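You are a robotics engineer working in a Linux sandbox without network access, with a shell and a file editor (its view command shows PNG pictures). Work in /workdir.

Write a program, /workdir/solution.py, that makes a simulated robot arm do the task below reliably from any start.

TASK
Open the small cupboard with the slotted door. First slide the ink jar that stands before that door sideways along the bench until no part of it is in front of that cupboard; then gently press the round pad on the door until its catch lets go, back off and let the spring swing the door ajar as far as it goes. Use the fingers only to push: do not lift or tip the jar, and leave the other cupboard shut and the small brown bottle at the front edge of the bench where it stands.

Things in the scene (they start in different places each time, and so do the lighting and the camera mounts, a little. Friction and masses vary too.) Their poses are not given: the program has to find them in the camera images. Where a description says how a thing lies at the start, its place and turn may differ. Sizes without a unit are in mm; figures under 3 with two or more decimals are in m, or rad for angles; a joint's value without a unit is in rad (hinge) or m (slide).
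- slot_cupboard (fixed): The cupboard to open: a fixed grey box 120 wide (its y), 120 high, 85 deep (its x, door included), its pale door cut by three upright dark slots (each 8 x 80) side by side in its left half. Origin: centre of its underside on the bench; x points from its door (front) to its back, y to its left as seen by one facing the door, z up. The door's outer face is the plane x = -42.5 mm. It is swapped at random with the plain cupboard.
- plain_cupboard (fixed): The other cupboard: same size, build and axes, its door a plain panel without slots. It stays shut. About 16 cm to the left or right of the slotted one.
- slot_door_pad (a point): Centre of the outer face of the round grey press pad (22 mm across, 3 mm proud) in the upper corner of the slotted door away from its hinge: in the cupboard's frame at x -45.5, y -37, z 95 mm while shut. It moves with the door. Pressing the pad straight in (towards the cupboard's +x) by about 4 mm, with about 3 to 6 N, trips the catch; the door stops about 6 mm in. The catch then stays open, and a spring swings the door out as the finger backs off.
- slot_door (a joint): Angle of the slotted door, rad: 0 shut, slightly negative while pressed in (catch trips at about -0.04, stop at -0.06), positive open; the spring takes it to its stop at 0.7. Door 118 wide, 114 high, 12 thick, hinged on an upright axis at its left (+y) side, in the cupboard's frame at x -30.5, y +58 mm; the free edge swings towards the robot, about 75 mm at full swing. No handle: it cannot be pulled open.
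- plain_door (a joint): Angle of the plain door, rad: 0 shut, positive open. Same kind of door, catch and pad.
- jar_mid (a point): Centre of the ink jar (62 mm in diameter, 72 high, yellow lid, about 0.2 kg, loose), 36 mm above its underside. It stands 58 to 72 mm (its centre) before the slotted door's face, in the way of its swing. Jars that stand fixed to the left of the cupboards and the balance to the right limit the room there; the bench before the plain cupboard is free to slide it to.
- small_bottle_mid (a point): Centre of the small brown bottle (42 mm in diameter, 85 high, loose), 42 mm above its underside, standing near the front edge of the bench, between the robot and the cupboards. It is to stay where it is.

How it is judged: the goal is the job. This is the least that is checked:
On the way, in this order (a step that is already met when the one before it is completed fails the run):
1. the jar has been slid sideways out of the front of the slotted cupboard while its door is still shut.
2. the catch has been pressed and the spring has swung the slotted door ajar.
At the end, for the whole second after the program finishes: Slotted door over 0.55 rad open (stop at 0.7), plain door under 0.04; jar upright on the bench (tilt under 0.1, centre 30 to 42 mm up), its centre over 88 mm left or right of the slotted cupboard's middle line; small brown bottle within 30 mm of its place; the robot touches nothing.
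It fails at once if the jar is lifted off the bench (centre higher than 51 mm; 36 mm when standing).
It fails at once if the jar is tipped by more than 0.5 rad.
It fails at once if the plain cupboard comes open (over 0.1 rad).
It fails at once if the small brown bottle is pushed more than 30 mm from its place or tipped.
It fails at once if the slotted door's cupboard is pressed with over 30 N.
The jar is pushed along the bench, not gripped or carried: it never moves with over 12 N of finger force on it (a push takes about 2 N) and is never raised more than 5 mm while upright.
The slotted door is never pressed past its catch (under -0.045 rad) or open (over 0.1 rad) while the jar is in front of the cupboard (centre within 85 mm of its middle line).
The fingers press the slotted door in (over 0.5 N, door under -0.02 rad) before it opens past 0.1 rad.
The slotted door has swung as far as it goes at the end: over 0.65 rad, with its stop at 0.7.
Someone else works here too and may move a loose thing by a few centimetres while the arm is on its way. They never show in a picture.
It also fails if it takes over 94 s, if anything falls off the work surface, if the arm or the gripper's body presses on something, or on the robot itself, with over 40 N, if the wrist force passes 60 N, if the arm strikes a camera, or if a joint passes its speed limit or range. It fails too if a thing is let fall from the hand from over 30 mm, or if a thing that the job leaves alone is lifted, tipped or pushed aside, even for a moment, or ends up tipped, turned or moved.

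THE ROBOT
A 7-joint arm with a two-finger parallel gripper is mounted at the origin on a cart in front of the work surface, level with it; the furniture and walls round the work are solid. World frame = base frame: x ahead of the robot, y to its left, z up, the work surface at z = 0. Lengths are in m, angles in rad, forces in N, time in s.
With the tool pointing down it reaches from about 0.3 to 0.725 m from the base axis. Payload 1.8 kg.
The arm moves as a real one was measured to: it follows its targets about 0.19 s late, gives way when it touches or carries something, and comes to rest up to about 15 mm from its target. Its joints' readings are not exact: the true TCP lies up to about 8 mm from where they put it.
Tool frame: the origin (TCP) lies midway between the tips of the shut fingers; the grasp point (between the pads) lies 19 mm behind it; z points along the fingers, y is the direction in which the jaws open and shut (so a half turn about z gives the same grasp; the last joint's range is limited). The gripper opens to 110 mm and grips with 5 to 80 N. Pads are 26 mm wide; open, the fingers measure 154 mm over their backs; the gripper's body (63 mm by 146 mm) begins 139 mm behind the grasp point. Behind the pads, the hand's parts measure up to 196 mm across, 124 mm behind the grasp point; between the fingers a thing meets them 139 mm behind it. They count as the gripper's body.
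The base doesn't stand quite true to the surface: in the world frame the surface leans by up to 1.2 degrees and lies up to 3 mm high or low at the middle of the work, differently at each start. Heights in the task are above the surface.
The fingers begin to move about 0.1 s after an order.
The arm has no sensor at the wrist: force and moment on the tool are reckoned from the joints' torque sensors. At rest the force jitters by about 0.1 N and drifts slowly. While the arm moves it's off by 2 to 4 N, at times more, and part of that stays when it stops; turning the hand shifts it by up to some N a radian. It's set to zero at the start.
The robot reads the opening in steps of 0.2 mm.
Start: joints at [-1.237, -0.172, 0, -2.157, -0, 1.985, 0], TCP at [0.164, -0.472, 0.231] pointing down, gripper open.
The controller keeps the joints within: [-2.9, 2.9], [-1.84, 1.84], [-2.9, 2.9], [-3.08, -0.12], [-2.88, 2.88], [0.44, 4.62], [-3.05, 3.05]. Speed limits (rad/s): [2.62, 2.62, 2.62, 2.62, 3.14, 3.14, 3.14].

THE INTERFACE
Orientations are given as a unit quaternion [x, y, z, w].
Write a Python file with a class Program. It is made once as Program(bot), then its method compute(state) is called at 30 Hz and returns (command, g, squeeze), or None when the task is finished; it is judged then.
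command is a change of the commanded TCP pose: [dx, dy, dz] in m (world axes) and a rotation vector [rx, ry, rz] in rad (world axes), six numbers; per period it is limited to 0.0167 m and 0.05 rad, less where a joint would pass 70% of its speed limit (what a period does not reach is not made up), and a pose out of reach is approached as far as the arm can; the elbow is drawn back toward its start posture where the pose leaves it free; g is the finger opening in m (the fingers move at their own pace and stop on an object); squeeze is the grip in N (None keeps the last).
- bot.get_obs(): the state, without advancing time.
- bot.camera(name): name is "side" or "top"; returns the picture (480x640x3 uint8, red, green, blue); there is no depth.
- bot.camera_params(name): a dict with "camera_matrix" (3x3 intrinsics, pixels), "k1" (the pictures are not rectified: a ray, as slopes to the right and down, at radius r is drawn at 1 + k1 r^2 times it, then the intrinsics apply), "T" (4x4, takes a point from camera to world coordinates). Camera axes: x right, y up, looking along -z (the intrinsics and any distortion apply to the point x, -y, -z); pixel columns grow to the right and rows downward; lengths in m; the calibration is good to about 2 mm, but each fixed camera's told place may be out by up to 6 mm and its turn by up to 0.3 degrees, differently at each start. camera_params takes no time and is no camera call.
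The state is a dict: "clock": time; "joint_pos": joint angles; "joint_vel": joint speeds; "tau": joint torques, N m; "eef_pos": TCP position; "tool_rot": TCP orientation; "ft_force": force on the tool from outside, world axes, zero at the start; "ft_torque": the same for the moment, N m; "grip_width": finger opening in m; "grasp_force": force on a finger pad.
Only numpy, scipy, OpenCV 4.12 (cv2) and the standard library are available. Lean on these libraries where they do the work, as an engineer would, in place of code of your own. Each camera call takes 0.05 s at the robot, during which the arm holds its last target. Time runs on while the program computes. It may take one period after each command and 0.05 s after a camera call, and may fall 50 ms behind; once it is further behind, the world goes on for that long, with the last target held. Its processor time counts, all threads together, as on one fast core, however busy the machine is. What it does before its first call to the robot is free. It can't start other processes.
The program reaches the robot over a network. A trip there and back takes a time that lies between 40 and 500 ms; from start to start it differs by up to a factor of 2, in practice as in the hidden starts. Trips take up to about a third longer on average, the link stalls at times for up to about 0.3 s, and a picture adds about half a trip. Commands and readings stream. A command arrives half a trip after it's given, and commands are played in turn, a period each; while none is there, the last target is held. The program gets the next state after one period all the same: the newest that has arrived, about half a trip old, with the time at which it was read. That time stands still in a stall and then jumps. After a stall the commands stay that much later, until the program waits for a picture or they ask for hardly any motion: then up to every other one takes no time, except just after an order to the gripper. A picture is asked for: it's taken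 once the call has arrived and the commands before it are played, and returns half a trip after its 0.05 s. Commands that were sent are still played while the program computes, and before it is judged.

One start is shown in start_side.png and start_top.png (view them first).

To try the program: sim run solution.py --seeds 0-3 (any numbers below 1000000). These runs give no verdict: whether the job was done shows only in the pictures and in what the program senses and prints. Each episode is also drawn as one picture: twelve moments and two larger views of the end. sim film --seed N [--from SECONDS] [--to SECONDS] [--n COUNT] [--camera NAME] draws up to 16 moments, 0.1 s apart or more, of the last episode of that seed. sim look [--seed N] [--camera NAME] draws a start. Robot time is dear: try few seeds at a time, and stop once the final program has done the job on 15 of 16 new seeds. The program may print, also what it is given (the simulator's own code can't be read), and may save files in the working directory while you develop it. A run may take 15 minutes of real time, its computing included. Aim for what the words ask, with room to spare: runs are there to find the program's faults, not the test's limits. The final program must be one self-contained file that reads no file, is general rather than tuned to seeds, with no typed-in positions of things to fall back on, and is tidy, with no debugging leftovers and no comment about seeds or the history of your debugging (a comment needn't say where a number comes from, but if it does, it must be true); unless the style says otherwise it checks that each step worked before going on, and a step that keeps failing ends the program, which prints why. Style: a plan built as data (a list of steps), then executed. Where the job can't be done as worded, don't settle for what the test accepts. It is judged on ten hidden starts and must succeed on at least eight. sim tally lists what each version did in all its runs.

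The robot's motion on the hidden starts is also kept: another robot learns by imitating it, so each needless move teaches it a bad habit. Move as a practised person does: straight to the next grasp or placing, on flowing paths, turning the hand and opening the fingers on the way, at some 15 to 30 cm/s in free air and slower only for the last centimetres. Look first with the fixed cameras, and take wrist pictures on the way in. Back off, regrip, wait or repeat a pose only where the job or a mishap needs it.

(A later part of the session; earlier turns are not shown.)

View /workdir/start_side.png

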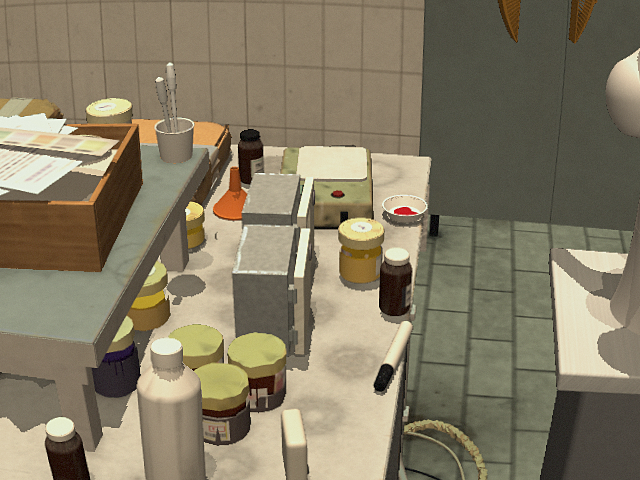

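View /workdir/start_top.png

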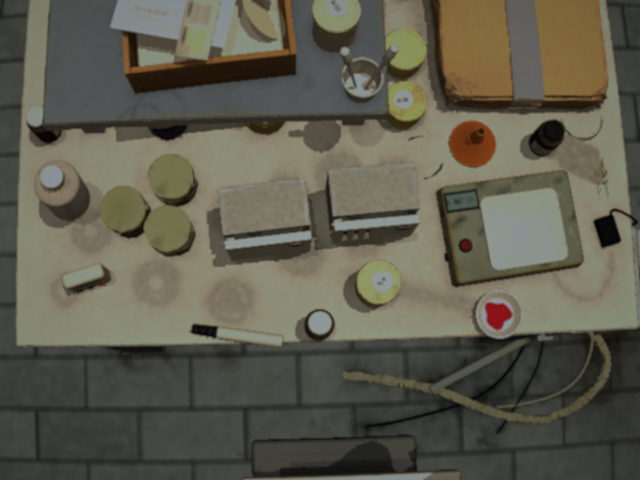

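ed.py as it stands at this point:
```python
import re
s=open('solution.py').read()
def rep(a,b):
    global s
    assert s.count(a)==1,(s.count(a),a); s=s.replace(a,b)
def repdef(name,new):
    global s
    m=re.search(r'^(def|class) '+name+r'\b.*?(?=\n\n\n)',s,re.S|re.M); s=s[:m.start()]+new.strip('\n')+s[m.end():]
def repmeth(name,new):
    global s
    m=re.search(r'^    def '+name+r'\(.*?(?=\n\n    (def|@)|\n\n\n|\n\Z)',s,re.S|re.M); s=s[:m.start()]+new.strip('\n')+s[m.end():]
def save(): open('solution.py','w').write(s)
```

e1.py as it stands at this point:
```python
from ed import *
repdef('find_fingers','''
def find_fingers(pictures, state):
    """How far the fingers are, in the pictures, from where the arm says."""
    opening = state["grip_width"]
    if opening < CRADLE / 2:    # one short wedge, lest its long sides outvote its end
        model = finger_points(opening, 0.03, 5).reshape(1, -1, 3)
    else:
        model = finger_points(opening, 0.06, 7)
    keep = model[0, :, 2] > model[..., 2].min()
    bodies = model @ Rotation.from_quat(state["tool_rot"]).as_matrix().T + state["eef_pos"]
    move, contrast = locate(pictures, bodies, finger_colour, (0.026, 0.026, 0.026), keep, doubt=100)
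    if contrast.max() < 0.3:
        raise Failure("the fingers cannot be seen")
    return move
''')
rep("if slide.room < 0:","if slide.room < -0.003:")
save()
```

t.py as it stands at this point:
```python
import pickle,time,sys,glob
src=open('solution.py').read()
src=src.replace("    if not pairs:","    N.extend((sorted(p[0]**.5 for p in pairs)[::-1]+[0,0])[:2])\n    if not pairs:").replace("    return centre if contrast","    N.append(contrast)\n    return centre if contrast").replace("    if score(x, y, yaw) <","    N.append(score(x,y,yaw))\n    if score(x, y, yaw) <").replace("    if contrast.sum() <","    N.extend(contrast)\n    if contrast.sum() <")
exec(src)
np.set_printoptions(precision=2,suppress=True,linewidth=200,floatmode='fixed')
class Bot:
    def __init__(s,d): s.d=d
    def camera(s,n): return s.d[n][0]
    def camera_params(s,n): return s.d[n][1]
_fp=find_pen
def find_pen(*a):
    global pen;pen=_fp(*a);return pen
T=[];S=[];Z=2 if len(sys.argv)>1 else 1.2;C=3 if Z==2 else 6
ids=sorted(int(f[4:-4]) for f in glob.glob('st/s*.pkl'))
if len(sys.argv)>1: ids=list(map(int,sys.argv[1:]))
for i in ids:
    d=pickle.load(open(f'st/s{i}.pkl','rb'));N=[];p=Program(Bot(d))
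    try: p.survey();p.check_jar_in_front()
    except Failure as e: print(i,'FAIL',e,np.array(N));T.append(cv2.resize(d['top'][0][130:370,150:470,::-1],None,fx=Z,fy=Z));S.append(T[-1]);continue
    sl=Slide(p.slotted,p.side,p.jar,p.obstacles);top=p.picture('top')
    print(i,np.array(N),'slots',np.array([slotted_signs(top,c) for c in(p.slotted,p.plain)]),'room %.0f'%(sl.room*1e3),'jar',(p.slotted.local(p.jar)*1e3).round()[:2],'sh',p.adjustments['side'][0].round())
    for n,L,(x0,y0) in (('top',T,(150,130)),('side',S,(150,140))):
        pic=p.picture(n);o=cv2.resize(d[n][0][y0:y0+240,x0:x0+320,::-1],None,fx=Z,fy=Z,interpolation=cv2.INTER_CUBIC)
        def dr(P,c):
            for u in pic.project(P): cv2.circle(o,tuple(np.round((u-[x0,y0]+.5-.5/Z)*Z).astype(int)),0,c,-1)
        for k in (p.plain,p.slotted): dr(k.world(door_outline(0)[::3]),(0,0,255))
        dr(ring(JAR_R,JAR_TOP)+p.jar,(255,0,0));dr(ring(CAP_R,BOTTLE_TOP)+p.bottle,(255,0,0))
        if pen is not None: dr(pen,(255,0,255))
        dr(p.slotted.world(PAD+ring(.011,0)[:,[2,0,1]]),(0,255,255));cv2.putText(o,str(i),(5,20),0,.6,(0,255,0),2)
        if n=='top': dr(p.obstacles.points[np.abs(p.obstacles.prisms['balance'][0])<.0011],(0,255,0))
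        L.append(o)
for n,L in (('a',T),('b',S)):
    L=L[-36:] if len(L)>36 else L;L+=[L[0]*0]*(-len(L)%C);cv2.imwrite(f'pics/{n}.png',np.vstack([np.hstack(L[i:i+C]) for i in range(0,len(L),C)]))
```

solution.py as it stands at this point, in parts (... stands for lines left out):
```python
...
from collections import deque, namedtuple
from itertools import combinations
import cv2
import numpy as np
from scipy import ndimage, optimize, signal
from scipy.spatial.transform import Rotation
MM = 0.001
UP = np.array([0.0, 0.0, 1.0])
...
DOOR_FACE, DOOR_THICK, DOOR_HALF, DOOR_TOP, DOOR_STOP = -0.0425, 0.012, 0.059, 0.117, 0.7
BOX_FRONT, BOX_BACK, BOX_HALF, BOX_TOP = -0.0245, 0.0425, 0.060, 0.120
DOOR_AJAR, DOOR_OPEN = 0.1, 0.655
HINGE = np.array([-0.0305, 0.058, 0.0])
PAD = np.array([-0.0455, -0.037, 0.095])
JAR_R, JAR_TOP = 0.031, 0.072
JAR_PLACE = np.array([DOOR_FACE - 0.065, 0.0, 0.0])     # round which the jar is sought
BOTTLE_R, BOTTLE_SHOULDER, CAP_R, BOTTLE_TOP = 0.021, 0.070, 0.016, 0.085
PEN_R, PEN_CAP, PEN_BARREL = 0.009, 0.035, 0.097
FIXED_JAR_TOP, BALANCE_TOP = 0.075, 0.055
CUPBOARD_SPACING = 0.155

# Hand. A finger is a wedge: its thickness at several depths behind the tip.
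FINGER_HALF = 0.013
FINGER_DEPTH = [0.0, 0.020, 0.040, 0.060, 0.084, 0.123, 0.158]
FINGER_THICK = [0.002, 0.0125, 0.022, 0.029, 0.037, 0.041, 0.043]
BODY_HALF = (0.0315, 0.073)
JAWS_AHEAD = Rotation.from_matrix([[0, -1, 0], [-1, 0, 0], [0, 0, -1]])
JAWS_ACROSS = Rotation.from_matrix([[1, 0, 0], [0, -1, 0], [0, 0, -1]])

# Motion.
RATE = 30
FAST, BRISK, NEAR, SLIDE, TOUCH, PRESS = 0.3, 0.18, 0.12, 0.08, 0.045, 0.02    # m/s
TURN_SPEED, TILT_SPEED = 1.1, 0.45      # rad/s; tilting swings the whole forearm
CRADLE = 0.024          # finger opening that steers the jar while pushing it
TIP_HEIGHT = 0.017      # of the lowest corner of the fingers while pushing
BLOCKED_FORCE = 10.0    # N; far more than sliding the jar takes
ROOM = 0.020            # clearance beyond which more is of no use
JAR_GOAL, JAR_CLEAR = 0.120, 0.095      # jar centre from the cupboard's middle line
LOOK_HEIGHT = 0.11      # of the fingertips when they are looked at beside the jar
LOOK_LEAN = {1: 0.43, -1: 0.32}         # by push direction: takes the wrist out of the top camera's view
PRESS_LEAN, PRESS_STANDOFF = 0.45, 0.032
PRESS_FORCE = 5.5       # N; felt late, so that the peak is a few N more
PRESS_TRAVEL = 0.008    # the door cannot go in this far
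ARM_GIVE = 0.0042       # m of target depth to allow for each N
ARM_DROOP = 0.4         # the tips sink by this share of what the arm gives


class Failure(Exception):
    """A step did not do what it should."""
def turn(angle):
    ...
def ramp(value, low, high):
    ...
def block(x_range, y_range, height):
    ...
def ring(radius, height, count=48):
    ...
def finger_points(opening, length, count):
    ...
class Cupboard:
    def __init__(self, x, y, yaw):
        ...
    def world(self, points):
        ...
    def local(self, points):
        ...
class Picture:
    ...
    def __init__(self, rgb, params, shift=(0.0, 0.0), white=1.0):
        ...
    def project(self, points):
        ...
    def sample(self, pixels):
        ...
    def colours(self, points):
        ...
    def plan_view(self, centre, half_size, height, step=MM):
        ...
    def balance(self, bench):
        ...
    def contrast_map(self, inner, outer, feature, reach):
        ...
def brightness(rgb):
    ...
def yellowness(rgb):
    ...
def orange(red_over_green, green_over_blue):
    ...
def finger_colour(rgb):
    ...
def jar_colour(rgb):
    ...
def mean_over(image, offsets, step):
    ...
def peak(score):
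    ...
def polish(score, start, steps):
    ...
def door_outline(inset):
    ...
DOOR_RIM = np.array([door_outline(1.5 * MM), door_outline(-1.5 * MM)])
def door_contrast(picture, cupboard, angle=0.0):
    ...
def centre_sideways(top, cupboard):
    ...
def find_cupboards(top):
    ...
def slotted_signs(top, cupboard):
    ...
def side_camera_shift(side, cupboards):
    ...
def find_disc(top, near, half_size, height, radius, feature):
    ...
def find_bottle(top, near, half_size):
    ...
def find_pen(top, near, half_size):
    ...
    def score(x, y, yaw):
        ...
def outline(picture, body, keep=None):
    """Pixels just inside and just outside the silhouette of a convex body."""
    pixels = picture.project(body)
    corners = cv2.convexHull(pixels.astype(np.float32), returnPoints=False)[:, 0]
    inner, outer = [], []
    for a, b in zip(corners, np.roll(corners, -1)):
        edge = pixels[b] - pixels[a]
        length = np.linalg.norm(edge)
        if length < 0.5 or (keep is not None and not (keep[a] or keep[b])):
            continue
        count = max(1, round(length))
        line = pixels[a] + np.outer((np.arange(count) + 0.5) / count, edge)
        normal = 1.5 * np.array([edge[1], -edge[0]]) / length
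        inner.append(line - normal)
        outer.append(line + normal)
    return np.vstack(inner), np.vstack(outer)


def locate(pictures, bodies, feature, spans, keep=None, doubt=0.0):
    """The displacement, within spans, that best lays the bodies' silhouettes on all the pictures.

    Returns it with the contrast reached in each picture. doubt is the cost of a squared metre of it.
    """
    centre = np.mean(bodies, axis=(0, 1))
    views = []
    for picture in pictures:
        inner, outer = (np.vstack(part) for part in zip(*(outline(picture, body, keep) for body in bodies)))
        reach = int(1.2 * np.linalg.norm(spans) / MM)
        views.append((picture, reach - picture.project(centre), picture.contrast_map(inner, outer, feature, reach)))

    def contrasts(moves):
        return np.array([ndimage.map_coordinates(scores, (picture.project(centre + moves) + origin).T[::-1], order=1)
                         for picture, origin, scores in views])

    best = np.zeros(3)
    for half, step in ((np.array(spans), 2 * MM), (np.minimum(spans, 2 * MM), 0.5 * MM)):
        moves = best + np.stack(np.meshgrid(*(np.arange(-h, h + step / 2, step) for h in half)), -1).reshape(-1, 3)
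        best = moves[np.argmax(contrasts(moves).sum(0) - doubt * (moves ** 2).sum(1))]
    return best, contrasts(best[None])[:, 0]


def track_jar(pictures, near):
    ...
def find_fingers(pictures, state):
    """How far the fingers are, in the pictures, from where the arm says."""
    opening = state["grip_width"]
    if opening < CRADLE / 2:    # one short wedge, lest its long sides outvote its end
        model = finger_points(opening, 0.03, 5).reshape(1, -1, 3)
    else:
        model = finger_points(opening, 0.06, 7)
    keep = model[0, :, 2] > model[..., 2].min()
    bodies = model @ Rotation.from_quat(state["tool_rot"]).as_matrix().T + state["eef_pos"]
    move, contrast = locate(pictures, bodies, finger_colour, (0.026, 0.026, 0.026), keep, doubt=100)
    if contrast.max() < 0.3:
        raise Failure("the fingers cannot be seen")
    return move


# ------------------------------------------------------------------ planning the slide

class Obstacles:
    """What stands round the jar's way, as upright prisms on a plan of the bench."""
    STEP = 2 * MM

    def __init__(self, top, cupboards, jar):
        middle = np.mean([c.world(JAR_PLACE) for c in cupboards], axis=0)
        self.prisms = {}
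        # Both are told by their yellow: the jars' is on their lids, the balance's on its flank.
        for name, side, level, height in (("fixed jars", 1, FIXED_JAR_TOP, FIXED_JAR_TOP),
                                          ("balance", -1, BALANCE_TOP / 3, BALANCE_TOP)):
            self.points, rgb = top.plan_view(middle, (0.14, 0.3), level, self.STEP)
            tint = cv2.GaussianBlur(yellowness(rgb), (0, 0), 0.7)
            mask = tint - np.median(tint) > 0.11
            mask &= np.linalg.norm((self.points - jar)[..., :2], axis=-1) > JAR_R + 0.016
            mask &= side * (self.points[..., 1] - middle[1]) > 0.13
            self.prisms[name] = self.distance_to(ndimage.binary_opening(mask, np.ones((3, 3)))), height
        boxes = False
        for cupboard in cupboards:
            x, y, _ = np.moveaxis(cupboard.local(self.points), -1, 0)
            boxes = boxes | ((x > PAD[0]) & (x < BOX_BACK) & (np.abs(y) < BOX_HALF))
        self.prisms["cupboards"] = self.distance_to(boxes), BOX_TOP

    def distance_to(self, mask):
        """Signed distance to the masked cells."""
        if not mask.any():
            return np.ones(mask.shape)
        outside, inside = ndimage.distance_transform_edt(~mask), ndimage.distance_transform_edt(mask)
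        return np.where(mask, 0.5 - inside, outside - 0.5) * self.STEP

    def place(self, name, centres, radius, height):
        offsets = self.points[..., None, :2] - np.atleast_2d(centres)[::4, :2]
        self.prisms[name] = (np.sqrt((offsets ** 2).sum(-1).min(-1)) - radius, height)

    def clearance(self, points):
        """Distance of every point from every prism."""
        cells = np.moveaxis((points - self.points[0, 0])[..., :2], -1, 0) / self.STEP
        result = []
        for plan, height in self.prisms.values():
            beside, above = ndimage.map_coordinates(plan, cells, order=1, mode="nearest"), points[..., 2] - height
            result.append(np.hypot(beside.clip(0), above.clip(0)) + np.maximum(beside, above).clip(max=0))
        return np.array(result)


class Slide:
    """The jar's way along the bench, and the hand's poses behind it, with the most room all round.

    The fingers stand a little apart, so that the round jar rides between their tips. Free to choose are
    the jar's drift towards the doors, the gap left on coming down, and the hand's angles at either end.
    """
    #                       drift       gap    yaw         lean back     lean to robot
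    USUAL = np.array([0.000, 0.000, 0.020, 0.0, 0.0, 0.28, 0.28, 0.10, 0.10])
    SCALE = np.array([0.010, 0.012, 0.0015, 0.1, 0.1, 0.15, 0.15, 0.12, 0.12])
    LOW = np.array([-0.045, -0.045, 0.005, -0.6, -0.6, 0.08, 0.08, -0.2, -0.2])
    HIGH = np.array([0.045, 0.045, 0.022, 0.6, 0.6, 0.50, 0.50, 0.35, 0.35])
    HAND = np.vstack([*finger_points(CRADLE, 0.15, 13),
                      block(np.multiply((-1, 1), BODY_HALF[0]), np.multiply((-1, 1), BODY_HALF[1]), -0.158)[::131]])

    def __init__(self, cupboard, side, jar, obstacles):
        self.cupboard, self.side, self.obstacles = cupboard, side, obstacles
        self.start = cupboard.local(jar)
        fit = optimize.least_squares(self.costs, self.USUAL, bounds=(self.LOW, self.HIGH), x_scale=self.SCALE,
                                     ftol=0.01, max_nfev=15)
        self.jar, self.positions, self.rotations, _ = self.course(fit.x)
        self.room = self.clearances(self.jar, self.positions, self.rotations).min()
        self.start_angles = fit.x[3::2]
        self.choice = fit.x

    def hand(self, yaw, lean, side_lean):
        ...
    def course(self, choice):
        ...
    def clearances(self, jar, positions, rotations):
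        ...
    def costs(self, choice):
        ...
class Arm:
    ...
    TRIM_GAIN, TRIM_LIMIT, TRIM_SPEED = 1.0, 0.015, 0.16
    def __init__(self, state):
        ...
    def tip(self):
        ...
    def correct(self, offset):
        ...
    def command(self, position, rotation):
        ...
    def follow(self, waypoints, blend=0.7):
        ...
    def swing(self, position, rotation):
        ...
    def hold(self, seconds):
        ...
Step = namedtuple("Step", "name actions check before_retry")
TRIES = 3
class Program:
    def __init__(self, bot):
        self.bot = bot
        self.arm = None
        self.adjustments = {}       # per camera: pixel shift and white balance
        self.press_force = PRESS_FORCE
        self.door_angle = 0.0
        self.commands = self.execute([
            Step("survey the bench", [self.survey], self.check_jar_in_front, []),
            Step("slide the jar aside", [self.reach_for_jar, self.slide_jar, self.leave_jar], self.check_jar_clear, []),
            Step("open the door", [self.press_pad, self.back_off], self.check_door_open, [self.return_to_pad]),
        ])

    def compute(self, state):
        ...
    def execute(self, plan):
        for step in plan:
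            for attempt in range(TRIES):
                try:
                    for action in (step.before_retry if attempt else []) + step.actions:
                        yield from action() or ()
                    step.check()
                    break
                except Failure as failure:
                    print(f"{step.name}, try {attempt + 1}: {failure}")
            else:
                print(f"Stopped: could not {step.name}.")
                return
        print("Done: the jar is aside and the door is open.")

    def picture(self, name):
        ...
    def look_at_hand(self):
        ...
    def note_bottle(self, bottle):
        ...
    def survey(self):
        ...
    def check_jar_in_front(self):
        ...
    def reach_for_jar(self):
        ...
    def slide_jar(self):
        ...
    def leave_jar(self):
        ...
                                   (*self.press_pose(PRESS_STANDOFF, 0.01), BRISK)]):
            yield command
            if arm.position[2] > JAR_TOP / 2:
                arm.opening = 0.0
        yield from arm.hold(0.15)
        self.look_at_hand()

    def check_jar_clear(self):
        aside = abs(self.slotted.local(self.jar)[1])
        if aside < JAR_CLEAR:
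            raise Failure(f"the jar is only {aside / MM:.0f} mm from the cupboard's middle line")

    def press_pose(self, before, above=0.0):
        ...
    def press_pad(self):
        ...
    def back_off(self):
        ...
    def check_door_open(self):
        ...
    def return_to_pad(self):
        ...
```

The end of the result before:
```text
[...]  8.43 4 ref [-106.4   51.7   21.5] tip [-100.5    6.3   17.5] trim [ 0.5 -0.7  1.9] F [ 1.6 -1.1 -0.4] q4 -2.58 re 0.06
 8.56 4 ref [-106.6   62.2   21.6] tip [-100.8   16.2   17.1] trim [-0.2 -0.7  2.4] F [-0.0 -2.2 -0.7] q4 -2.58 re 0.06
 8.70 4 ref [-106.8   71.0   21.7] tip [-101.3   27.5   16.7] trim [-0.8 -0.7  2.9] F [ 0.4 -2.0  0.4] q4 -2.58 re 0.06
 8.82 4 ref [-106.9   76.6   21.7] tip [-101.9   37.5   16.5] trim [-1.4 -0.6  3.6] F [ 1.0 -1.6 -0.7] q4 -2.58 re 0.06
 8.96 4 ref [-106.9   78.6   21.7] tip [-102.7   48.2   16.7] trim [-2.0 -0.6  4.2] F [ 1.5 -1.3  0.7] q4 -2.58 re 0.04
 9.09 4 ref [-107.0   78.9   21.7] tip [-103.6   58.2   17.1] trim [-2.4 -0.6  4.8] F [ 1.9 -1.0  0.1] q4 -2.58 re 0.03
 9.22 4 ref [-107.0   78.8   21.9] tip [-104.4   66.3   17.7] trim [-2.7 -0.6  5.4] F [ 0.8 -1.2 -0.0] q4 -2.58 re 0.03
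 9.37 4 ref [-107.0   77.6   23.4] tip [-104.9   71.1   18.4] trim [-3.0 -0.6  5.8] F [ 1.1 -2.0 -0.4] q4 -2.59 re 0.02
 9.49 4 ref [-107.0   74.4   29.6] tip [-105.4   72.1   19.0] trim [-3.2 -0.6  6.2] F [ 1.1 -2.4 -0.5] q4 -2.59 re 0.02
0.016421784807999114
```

```bash
cd /workdir; cat > e1.py <<'E'
from ed import *
rep("        self.choice = fit.x\n","")
rep('''        print("Done: the jar is aside and the door is open.")''','''        print(f"Done: the jar is {self.jar_aside() / MM:.0f} mm aside, the door {self.door_angle:.2f} rad open.")''')
repmeth('check_jar_clear','''
    def jar_aside(self):
        return abs(self.slotted.local(self.jar)[1])

    def check_jar_clear(self):
        if self.jar_aside() < JAR_CLEAR:
            raise Failure(f"the jar is only {self.jar_aside() / MM:.0f} mm from the cupboard's middle line")
''')
rep('''    #                       drift       gap    yaw         lean back     lean to robot
''','''    # Drift at mid-way and at the end, gap; then yaw, lean back and lean to the robot, each at start and end.
''')
rep('''    HAND = np.vstack([*finger_points(CRADLE, 0.15, 13),
                      block(np.multiply((-1, 1), BODY_HALF[0]), np.multiply((-1, 1), BODY_HALF[1]), -0.158)[::131]])
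''','''    HAND = np.vstack([*finger_points(CRADLE, 0.15, 13), BODY_UNDERSIDE])
''')
rep("BODY_HALF = (0.0315, 0.073)","BODY_UNDERSIDE = [(x, y, -0.158) for x in (-0.0315, 0, 0.0315) for y in np.linspace(-0.073, 0.073, 7)]")
rep('''    def place(self, name, centres, radius, height):
''','''    def place(self, name, centres, radius, height):
        """Put in, or move, a round thing about one centre or a long one about a line of them."""
''')
rep('''    Returns it with the contrast reached in each picture. doubt is the cost of a squared metre of it.''','''    Returns it with the contrast reached in each picture. doubt penalises its squared length.''')
rep('''silhouette of a convex body."""''','''silhouette of a convex body.

    With keep, only the edges that end at one of the body's points marked in it are taken.
    """''')
rep("PRESS_TRAVEL = 0.008    # the door cannot go in this far","PRESS_TRAVEL = 0.008    # a little beyond the door's inner stop")
save()
E
python3 e1.py; awk 'length>120' solution.py; python3 -m pyflakes solution.py 2>&1 | head; cat solution.py | sed -n '1,60p;395,560p'
```

```bash
cd /workdir; sim run solution.py --seeds 1000-1007
```

```text
"""Slide the ink jar aside, then press the slotted cupboard's door so that it springs open.

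Things are placed in the frame that the top camera gives them. The side camera and the arm
are both tied to that frame by sight: the camera by the doors, the arm by its orange fingers.
"""
from collections import deque, namedtuple
from itertools import combinations

import cv2
import numpy as np
from scipy import ndimage, optimize, signal
from scipy.spatial.transform import Rotation

MM = 0.001
UP = np.array([0.0, 0.0, 1.0])

# Things. Cupboard frame: x from the door to the back, y to the left, z up.
DOOR_FACE, DOOR_THICK, DOOR_HALF, DOOR_TOP, DOOR_STOP = -0.0425, 0.012, 0.059, 0.117, 0.7
BOX_FRONT, BOX_BACK, BOX_HALF, BOX_TOP = -0.0245, 0.0425, 0.060, 0.120
DOOR_AJAR, DOOR_OPEN = 0.1, 0.655
HINGE = np.array([-0.0305, 0.058, 0.0])
PAD = np.array([-0.0455, -0.037, 0.095])
JAR_R, JAR_TOP = 0.031, 0.072
JAR_PLACE = np.array([DOOR_FACE - 0.065, 0.0, 0.0])     # round which the jar is sought
BOTTLE_R, BOTTLE_SHOULDER, CAP_R, BOTTLE_TOP = 0.021, 0.070, 0.016, 0.085
PEN_R, PEN_CAP, PEN_BARREL = 0.009, 0.035, 0.097
FIXED_JAR_TOP, BALANCE_TOP = 0.075, 0.055
CUPBOARD_SPACING = 0.155

# Hand. A finger is a wedge: its thickness at several depths behind the tip.
FINGER_HALF = 0.013
FINGER_DEPTH = [0.0, 0.020, 0.040, 0.060, 0.084, 0.123, 0.158]
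FINGER_THICK = [0.002, 0.0125, 0.022, 0.029, 0.037, 0.041, 0.043]
BODY_UNDERSIDE = [(x, y, -0.158) for x in (-0.0315, 0, 0.0315) for y in np.linspace(-0.073, 0.073, 7)]
JAWS_AHEAD = Rotation.from_matrix([[0, -1, 0], [-1, 0, 0], [0, 0, -1]])
JAWS_ACROSS = Rotation.from_matrix([[1, 0, 0], [0, -1, 0], [0, 0, -1]])

# Motion.
RATE = 30
FAST, BRISK, NEAR, SLIDE, TOUCH, PRESS = 0.3, 0.18, 0.12, 0.08, 0.045, 0.02    # m/s
TURN_SPEED, TILT_SPEED = 1.1, 0.45      # rad/s; tilting swings the whole forearm
CRADLE = 0.024          # finger opening that steers the jar while pushing it
TIP_HEIGHT = 0.017      # of the lowest corner of the fingers while pushing
BLOCKED_FORCE = 10.0    # N; far more than sliding the jar takes
ROOM = 0.020            # clearance beyond which more is of no use
JAR_GOAL, JAR_CLEAR = 0.120, 0.095      # jar centre from the cupboard's middle line
LOOK_HEIGHT = 0.11      # of the fingertips when they are looked at beside the jar
LOOK_LEAN = {1: 0.43, -1: 0.32}         # by push direction: takes the wrist out of the top camera's view
PRESS_LEAN, PRESS_STANDOFF = 0.45, 0.032
PRESS_FORCE = 5.5       # N; felt late, so that the peak is a few N more
PRESS_TRAVEL = 0.008    # a little beyond the door's inner stop
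ARM_GIVE = 0.0042       # m of target depth to allow for each N
ARM_DROOP = 0.4         # the tips sink by this share of what the arm gives


class Failure(Exception):
    """A step did not do what it should."""


def turn(angle):
                                          ("balance", -1, BALANCE_TOP / 3, BALANCE_TOP)):
            self.points, rgb = top.plan_view(middle, (0.14, 0.3), level, self.STEP)
            tint = cv2.GaussianBlur(yellowness(rgb), (0, 0), 0.7)
            mask = tint - np.median(tint) > 0.11
            mask &= np.linalg.norm((self.points - jar)[..., :2], axis=-1) > JAR_R + 0.016
            mask &= side * (self.points[..., 1] - middle[1]) > 0.13
            self.prisms[name] = self.distance_to(ndimage.binary_opening(mask, np.ones((3, 3)))), height
        boxes = False
        for cupboard in cupboards:
            x, y, _ = np.moveaxis(cupboard.local(self.points), -1, 0)
            boxes = boxes | ((x > PAD[0]) & (x < BOX_BACK) & (np.abs(y) < BOX_HALF))
        self.prisms["cupboards"] = self.distance_to(boxes), BOX_TOP

    def distance_to(self, mask):
        """Signed distance to the masked cells."""
        if not mask.any():
            return np.ones(mask.shape)
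        outside, inside = ndimage.distance_transform_edt(~mask), ndimage.distance_transform_edt(mask)
        return np.where(mask, 0.5 - inside, outside - 0.5) * self.STEP

    def place(self, name, centres, radius, height):
        """Put in, or move, a round thing about one centre or a long one about a line of them."""
        offsets = self.points[..., None, :2] - np.atleast_2d(centres)[::4, :2]
        self.prisms[name] = (np.sqrt((offsets ** 2).sum(-1).min(-1)) - radius, height)

    def clearance(self, points):
        """Distance of every point from every prism."""
        cells = np.moveaxis((points - self.points[0, 0])[..., :2], -1, 0) / self.STEP
        result = []
        for plan, height in self.prisms.values():
            beside, above = ndimage.map_coordinates(plan, cells, order=1, mode="nearest"), points[..., 2] - height
            result.append(np.hypot(beside.clip(0), above.clip(0)) + np.maximum(beside, above).clip(max=0))
        return np.array(result)


class Slide:
    """The jar's way along the bench, and the hand's poses behind it, with the most room all round.

    The fingers stand a little apart, so that the round jar rides between their tips. Free to choose are
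    the jar's drift towards the doors, the gap left on coming down, and the hand's angles at either end.
    """
    # Drift at mid-way and at the end, gap; then yaw, lean back and lean to the robot, each at start and end.
    USUAL = np.array([0.000, 0.000, 0.020, 0.0, 0.0, 0.28, 0.28, 0.10, 0.10])
    SCALE = np.array([0.010, 0.012, 0.0015, 0.1, 0.1, 0.15, 0.15, 0.12, 0.12])
    LOW = np.array([-0.045, -0.045, 0.005, -0.6, -0.6, 0.08, 0.08, -0.2, -0.2])
    HIGH = np.array([0.045, 0.045, 0.022, 0.6, 0.6, 0.50, 0.50, 0.35, 0.35])
    HAND = np.vstack([*finger_points(CRADLE, 0.15, 13), BODY_UNDERSIDE])

    def __init__(self, cupboard, side, jar, obstacles):
        self.cupboard, self.side, self.obstacles = cupboard, side, obstacles
        self.start = cupboard.local(jar)
        fit = optimize.least_squares(self.costs, self.USUAL, bounds=(self.LOW, self.HIGH), x_scale=self.SCALE,
                                     ftol=0.01, max_nfev=15)
        self.jar, self.positions, self.rotations, _ = self.course(fit.x)
        self.room = self.clearances(self.jar, self.positions, self.rotations).min()
        self.start_angles = fit.x[3::2]

    def hand(self, yaw, lean, side_lean):
        angles = np.stack([self.side * lean, -side_lean, self.cupboard.yaw + yaw], -1)
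        return Rotation.from_euler("xyz", angles) * JAWS_AHEAD

    def course(self, choice):
        """Jar centres, TCP positions, hand rotations and steering angles; the first pose stands off."""
        bend, drift, gap = choice[:3]
        u = np.r_[0, np.linspace(0, 1, 7)]
        yaw, lean, side_lean = (a + (b - a) * u for a, b in choice[3:].reshape(3, 2))
        length = max(JAR_GOAL - self.side * self.start[1], 0.02)
        way = np.c_[4 * u * (1 - u) * bend + u * drift, self.side * length * u, 0 * u]
        steer = yaw + self.side * np.arctan2(4 * (1 - 2 * u) * bend + drift, length)
        jar = self.cupboard.world(self.start + way)
        rotations = self.hand(yaw, lean, side_lean)
        ahead = turn(self.cupboard.yaw + yaw).apply([0, self.side, 0])
        behind = np.sqrt(JAR_R ** 2 - (CRADLE / 2) ** 2) + np.r_[gap, np.zeros(len(u) - 1)]
        positions = jar - behind[:, None] * ahead - rotations.apply([-self.side * FINGER_HALF, 0, 0])
        positions[:, 2] = TIP_HEIGHT + FINGER_HALF * np.sin(lean) + CRADLE / 2 * np.abs(np.sin(side_lean))
        return jar, positions, rotations, steer

    def clearances(self, jar, positions, rotations):
        hand = self.HAND @ rotations.as_matrix().transpose(0, 2, 1) + positions[:, None]
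        return np.c_[self.obstacles.clearance(hand).min(-1), self.obstacles.clearance(jar[2:]) - JAR_R]

    def costs(self, choice):
        jar, positions, rotations, steer = self.course(choice)
        squeeze = (ROOM - self.clearances(jar, positions, rotations)).clip(0) / ROOM
        return np.r_[10 * squeeze.ravel() ** 2, (steer / 0.25) ** 2, 0.5 * (choice - self.USUAL) / self.SCALE]


# ------------------------------------------------------------------ moving

class Arm:
    """Streams smooth paths to the robot and trims away the arm's sag and drag."""
    TRIM_GAIN, TRIM_LIMIT, TRIM_SPEED = 1.0, 0.015, 0.16

    def __init__(self, state):
        self.state = state
        self.position = np.array(state["eef_pos"])      # where the fingertips are wanted
        self.rotation = Rotation.from_quat(state["tool_rot"])
        self.opening = state["grip_width"]
        self.sent = self.position.copy()
        self.offset = np.zeros(3)                       # seen position less measured position
        self.trim, self.trimming = np.zeros(3), True
        self.recent = deque([self.position] * 2, maxlen=RATE)

    @property
    def tip(self):
        return self.state["eef_pos"] + self.offset

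    def correct(self, offset):
        """Take on a newly seen offset without moving."""
        self.offset = offset
        self.trim = self.sent - self.state["eef_pos"]
        self.position = self.tip
        self.recent.extend([self.position] * RATE)

    def command(self, position, rotation):
        """One period's command.

        The trim answers to the distance from the recent path. Along the path its effect cannot be told
        from the lag, so there it fades.
        """
        self.recent.append(position)
        path = np.array(self.recent)
        legs = np.diff(path, axis=0)
        along = ((self.tip - path[:-1]) * legs).sum(1) / ((legs ** 2).sum(1) + 1e-12)
        errors = path[:-1] + along.clip(0, 1)[:, None] * legs - self.tip
        if self.trimming and np.linalg.norm(legs, axis=1).max() * RATE < self.TRIM_SPEED:
            nearest = np.argmin((errors ** 2).sum(1))
            leg = legs[nearest]
            error = errors[nearest] - leg * (leg @ self.trim) / (leg @ leg + (0.5 * MM) ** 2)
            self.trim = (self.trim + self.TRIM_GAIN / RATE * error).clip(-self.TRIM_LIMIT, self.TRIM_LIMIT)
        target = position - self.offset + self.trim
        change = np.r_[target - self.sent, (rotation * self.rotation.inv()).as_rotvec()]
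        self.sent, self.position, self.rotation = target, position, rotation
        return change, self.opening, 20.0

    def follow(self, waypoints, blend=0.7):
        """Pass (position, rotation, speed) waypoints in one motion, rounding corners over blend seconds."""
        base = self.rotation
        poses, times = [np.r_[self.position, 0, 0, 0]], [0.0]
        for position, rotation, speed in waypoints:
            poses.append(np.r_[position, (rotation * base.inv()).as_rotvec()])
            leg = poses[-1] - poses[-2]
            times.append(times[-1] + max(np.linalg.norm(leg[:3]) / speed, np.linalg.norm(leg[3:5]) / TILT_SPEED,
                                         np.linalg.norm(leg[3:]) / TURN_SPEED, 0.01))
        window = signal.windows.hann(round(blend * RATE) + 2)[1:-1]
        clock = np.arange(1 - len(window), times[-1] * RATE + len(window)) / RATE
        path = np.array([np.convolve(np.interp(clock, times, column), window / window.sum(), "valid")
                         for column in np.transpose(poses)]).T
        for pose in path[1:]:
            yield self.command(pose[:3], Rotation.from_rotvec(pose[3:]) * base)

    def swing(self, position, rotation):
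        """Waypoints round the base that keep their height until late. A chord would wind the elbow out."""
        u = np.linspace(0, 1, 17)[1:]
        start, end = complex(*self.position[:2]), complex(*position[:2])
        sweep = np.angle(end / start)
        radius = abs(start) + (abs(end) - abs(start)) * u + 0.08 * sweep ** 2 * u * (1 - u)
        angle = np.angle(start) + sweep * u
        height = self.position[2] + (position[2] - self.position[2]) * u ** 5
        turns = Rotation.from_rotvec(np.outer(u, (rotation * self.rotation.inv()).as_rotvec()))
        points = np.c_[radius * np.cos(angle), radius * np.sin(angle), height]
        return zip(points, turns * self.rotation, np.where(u < 0.9, FAST, BRISK))

    def hold(self, seconds):
        for _ in range(round(seconds * RATE)):
            yield self.command(self.position, self.rotation)
```

```text
seed 1000: ran (19.77 s, 0.49 s of it while the program computed)
  peaks (forces smoothed over 0.04 s; joint_speed as a share of its limit): {'wrist_N': 8.43, 'joint_speed': 0.28}
  printed:
    Done: the jar is 114 mm aside, the door 0.70 rad open.
seed 1001: ran (19.88 s, 0.41 s of it while the program computed)
  peaks (forces smoothed over 0.04 s; joint_speed as a share of its limit): {'wrist_N': 8.02, 'joint_speed': 0.41}
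  printed:
    Done: the jar is 120 mm aside, the door 0.69 rad open.
seed 1002: ran (18.28 s, 0.38 s of it while the program computed)
  peaks (forces smoothed over 0.04 s; joint_speed as a share of its limit): {'wrist_N': 8.72, 'joint_speed': 0.3}
  printed:
    Done: the jar is 113 mm aside, the door 0.70 rad open.
seed 1003: ran (21.11 s, 0.5 s of it while the program computed)
  peaks (forces smoothed over 0.04 s; joint_speed as a share of its limit): {'wrist_N': 8.3, 'joint_speed': 0.41}
  printed:
    Done: the jar is 119 mm aside, the door 0.71 rad open.
seed 1004: ran (21.48 s, 0.47 s of it while the program computed)
  peaks (forces smoothed over 0.04 s; joint_speed as a share of its limit): {'wrist_N': 7.98, 'joint_speed': 0.36}
  printed:
    Done: the jar is 117 mm aside, the door 0.70 rad open.
seed 1005: ran (19.94 s, 0.37 s of it while the program computed)
  peaks (forces smoothed over 0.04 s; joint_speed as a share of its limit): {'wrist_N': 7.97, 'joint_speed': 0.38}
  printed:
    Done: the jar is 117 mm aside, the door 0.70 rad open.
seed 1006: ran (19.29 s, 0.6 s of it while the program computed)
  peaks (forces smoothed over 0.04 s; joint_speed as a share of its limit): {'wrist_N': 8.09, 'joint_speed': 0.28}
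  printed:
    Done: the jar is 113 mm aside, the door 0.71 rad open.
seed 1007: ran (20.85 s, 0.47 s of it while the program computed)
  peaks (forces smoothed over 0.04 s; joint_speed as a share of its limit): {'wrist_N': 9.89, 'joint_speed': 0.3}
  printed:
    Done: the jar is 108 mm aside, the door 0.71 rad open.
seed 1000 drawn, picture: /workdir/pics/film_75_1000.png
seed 1001 drawn, picture: /workdir/pics/film_75_1001.png
seed 1002 drawn, picture: /workdir/pics/film_75_1002.png
seed 1003 drawn, picture: /workdir/pics/film_75_1003.png
seed 1004 drawn, picture: /workdir/pics/film_75_1004.png
seed 1005 drawn, picture: /workdir/pics/film_75_1005.png
seed 1006 drawn, picture: /workdir/pics/film_75_1006.png
seed 1007 drawn, picture: /workdir/pics/film_75_1007.png
8 run
```

```bash
cd /workdir; sim run solution.py --seeds 1008-1015 | grep -v 'drawn\|printed'; python3 - <<'E'
import cv2,glob,numpy as np
for n,rg in (('a',range(1000,1008)),('b',range(1008,1016))):
    L=[]
    for s in rg:
        im=cv2.imread(glob.glob(f'pics/film_*_{s}.png')[0])
        a=cv2.resize(im[60:200,90:230],(300,300),interpolation=cv2.INTER_CUBIC)
        o=np.hstack([a,im[750:1050,130:490],im[795:1095,780:1080]]);cv2.putText(o,str(s),(5,25),0,.8,(0,255,0),2);L.append(o)
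    cv2.imwrite(f'pics/{n}.png',np.vstack([np.hstack(L[i:i+2]) for i in range(0,8,2)]))
E
sim tally solution.py
```

View /workdir/pics/a.png

View /workdir/pics/b.png

```text
seed 1008: ran (20.62 s, 0.58 s of it while the program computed)
  peaks (forces smoothed over 0.04 s; joint_speed as a share of its limit): {'wrist_N': 10.03, 'joint_speed': 0.27}
    Done: the jar is 110 mm aside, the door 0.70 rad open.
seed 1009: ran (21.84 s, 0.53 s of it while the program computed)
  peaks (forces smoothed over 0.04 s; joint_speed as a share of its limit): {'wrist_N': 7.81, 'joint_speed': 0.39}
    Done: the jar is 117 mm aside, the door 0.70 rad open.
seed 1010: ran (19.59 s, 0.55 s of it while the program computed)
  peaks (forces smoothed over 0.04 s; joint_speed as a share of its limit): {'wrist_N': 8.72, 'joint_speed': 0.36}
    Done: the jar is 109 mm aside, the door 0.70 rad open.
seed 1011: ran (20.47 s, 0.56 s of it while the program computed)
  peaks (forces smoothed over 0.04 s; joint_speed as a share of its limit): {'wrist_N': 9.57, 'joint_speed': 0.31}
    Done: the jar is 117 mm aside, the door 0.70 rad open.
seed 1012: ran (19.94 s, 0.62 s of it while the program computed)
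  peaks (forces smoothed over 0.04 s; joint_speed as a share of its limit): {'wrist_N': 8.39, 'joint_speed': 0.41}
    Done: the jar is 119 mm aside, the door 0.70 rad open.
seed 1013: ran (20.37 s, 0.49 s of it while the program computed)
  peaks (forces smoothed over 0.04 s; joint_speed as a share of its limit): {'wrist_N': 8.24, 'joint_speed': 0.4}
    Done: the jar is 117 mm aside, the door 0.70 rad open.
seed 1014: ran (19.52 s, 0.52 s of it while the program computed)
  peaks (forces smoothed over 0.04 s; joint_speed as a share of its limit): {'wrist_N': 10.27, 'joint_speed': 0.32}
    Done: the jar is 112 mm aside, the door 0.70 rad open.
seed 1015: ran (18.38 s, 0.55 s of it while the program computed)
  peaks (forces smoothed over 0.04 s; joint_speed as a share of its limit): {'wrist_N': 7.77, 'joint_speed': 0.31}
    Done: the jar is 119 mm aside, the door 0.69 rad open.
8 run
version 1, grab.py: 12 runs, on seeds 0-11; peak wrist force 0 N, highest fall 0 mm, largest shift of a thing to be left alone 0 mm
version 2, probe.py: 1 runs, on seeds 2; peak wrist force 2 N, highest fall 0 mm, largest shift of a thing to be left alone 0 mm
version 3, dev.py: 2 runs, on seeds 1-2; peak wrist force 5 N, highest fall 0 mm, largest shift of a thing to be left alone 0 mm
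version 4, dev.py: 4 runs, on seeds 3,5-6,10; peak wrist force 9 N, highest fall 0 mm, largest shift of a thing to be left alone 0 mm
version 5, dev.py: 4 runs, on seeds 6-7,10-11; peak wrist force 9 N, highest fall 0 mm, largest shift of a thing to be left alone 0 mm
version 6, dev.py: 6 runs, on seeds 20-25; peak wrist force 11 N, highest fall 0 mm, largest shift of a thing to be left alone 0 mm
version 7, grab.py: 36 runs, on seeds 100-135; peak wrist force 0 N, highest fall 0 mm, largest shift of a thing to be left alone 0 mm
version 8, fake.py: 2 runs, on seeds 111,115; peak wrist force 10 N, highest fall 0 mm, largest shift of a thing to be left alone 0 mm
version 9, solution.py as it stands: 16 runs, on seeds 1000-1015; peak wrist force 10 N, highest fall 0 mm, largest shift of a thing to be left alone 0 mm
```

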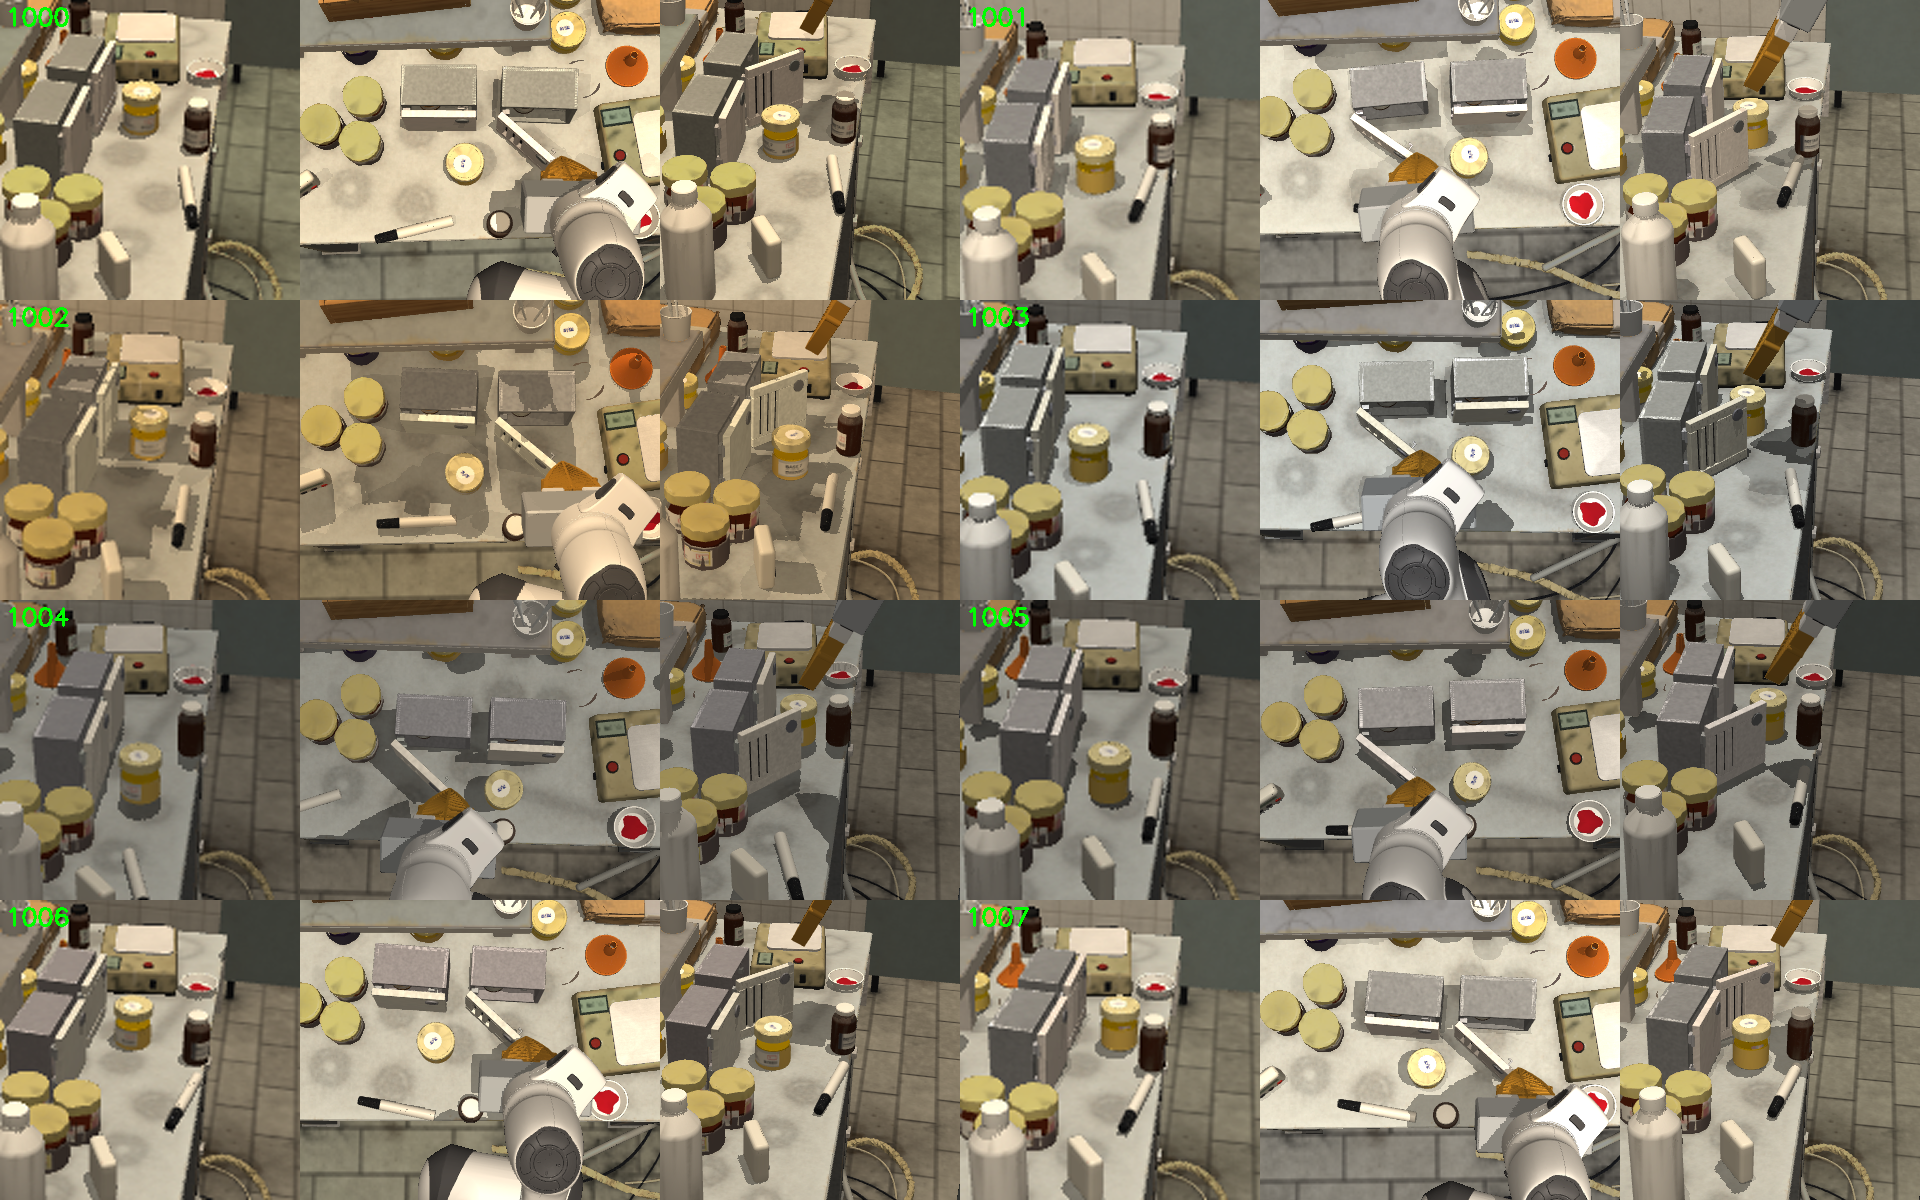

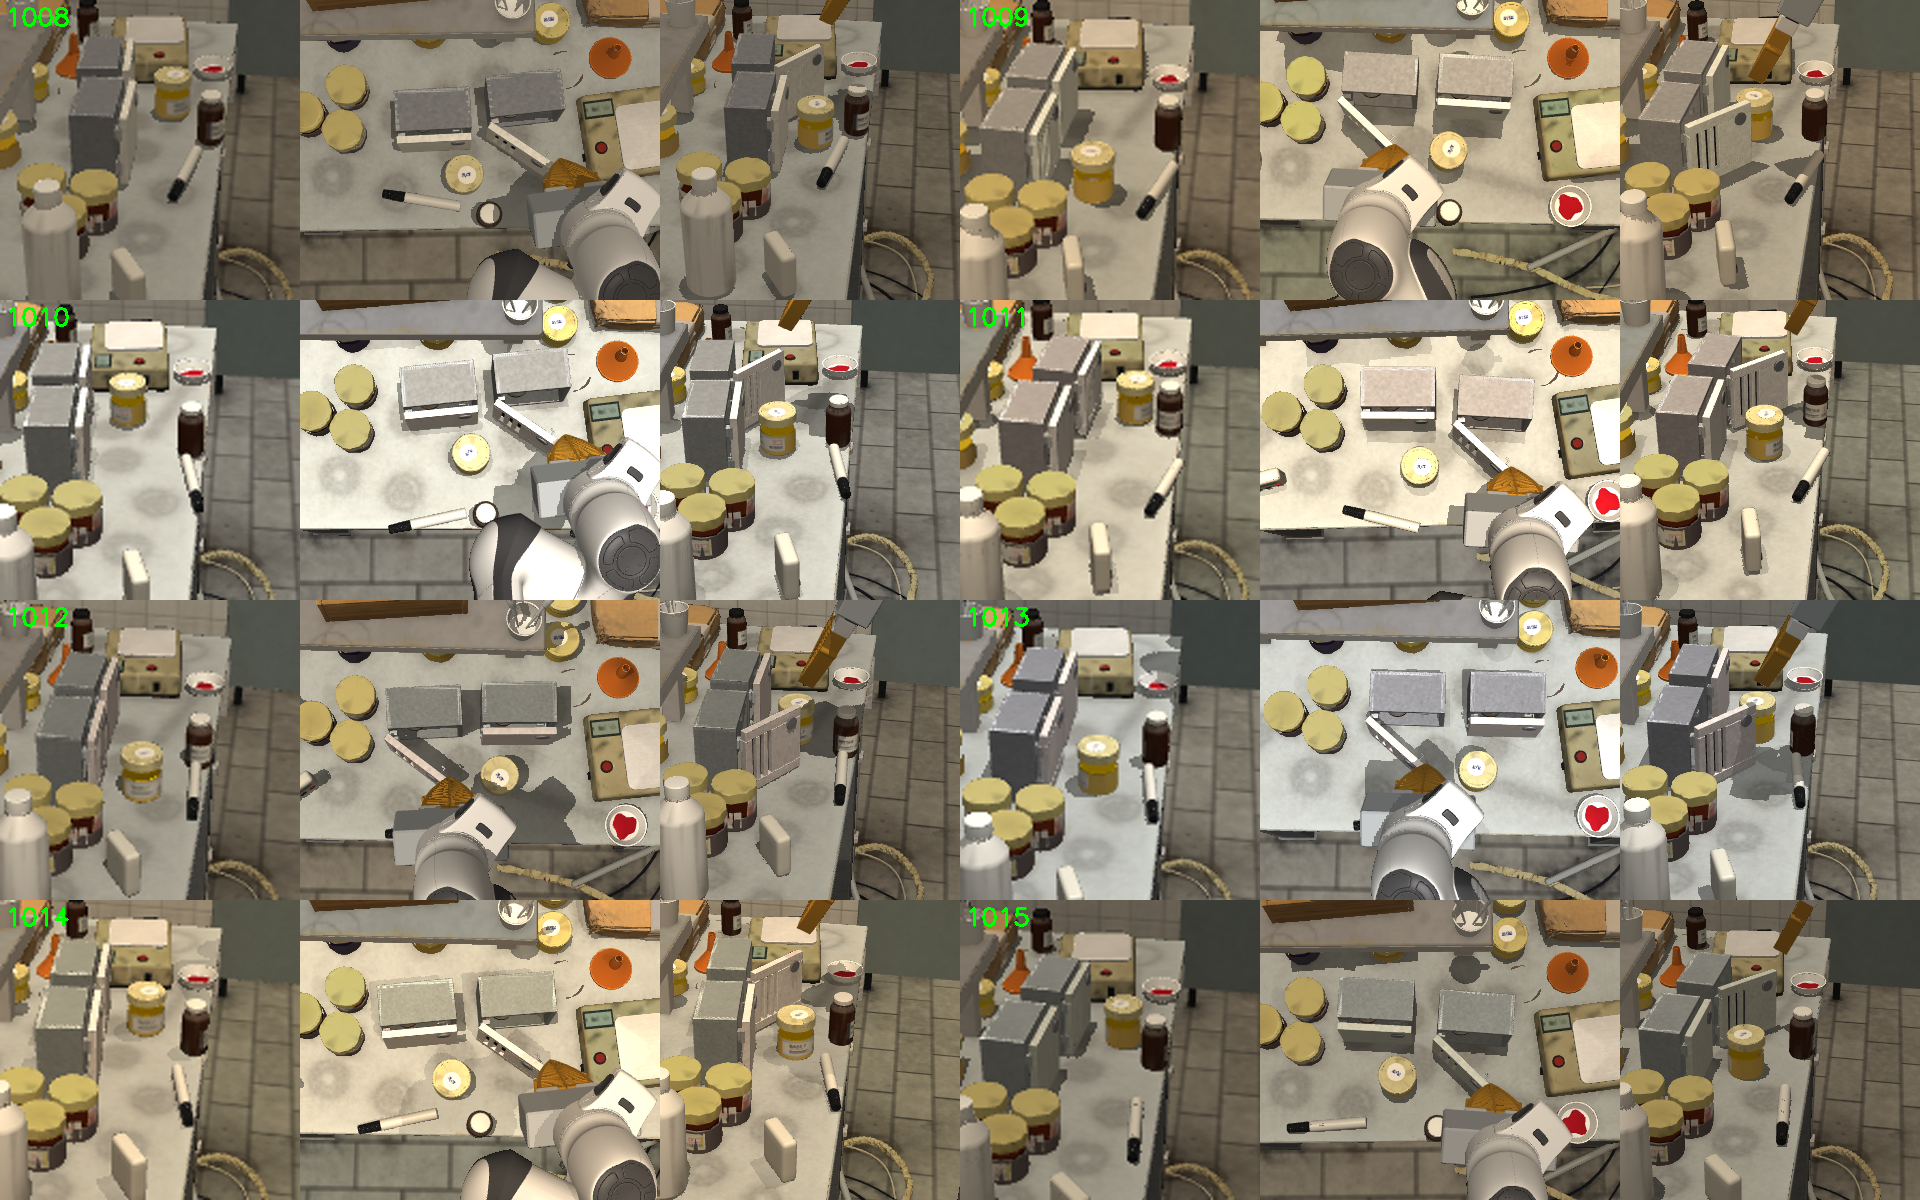

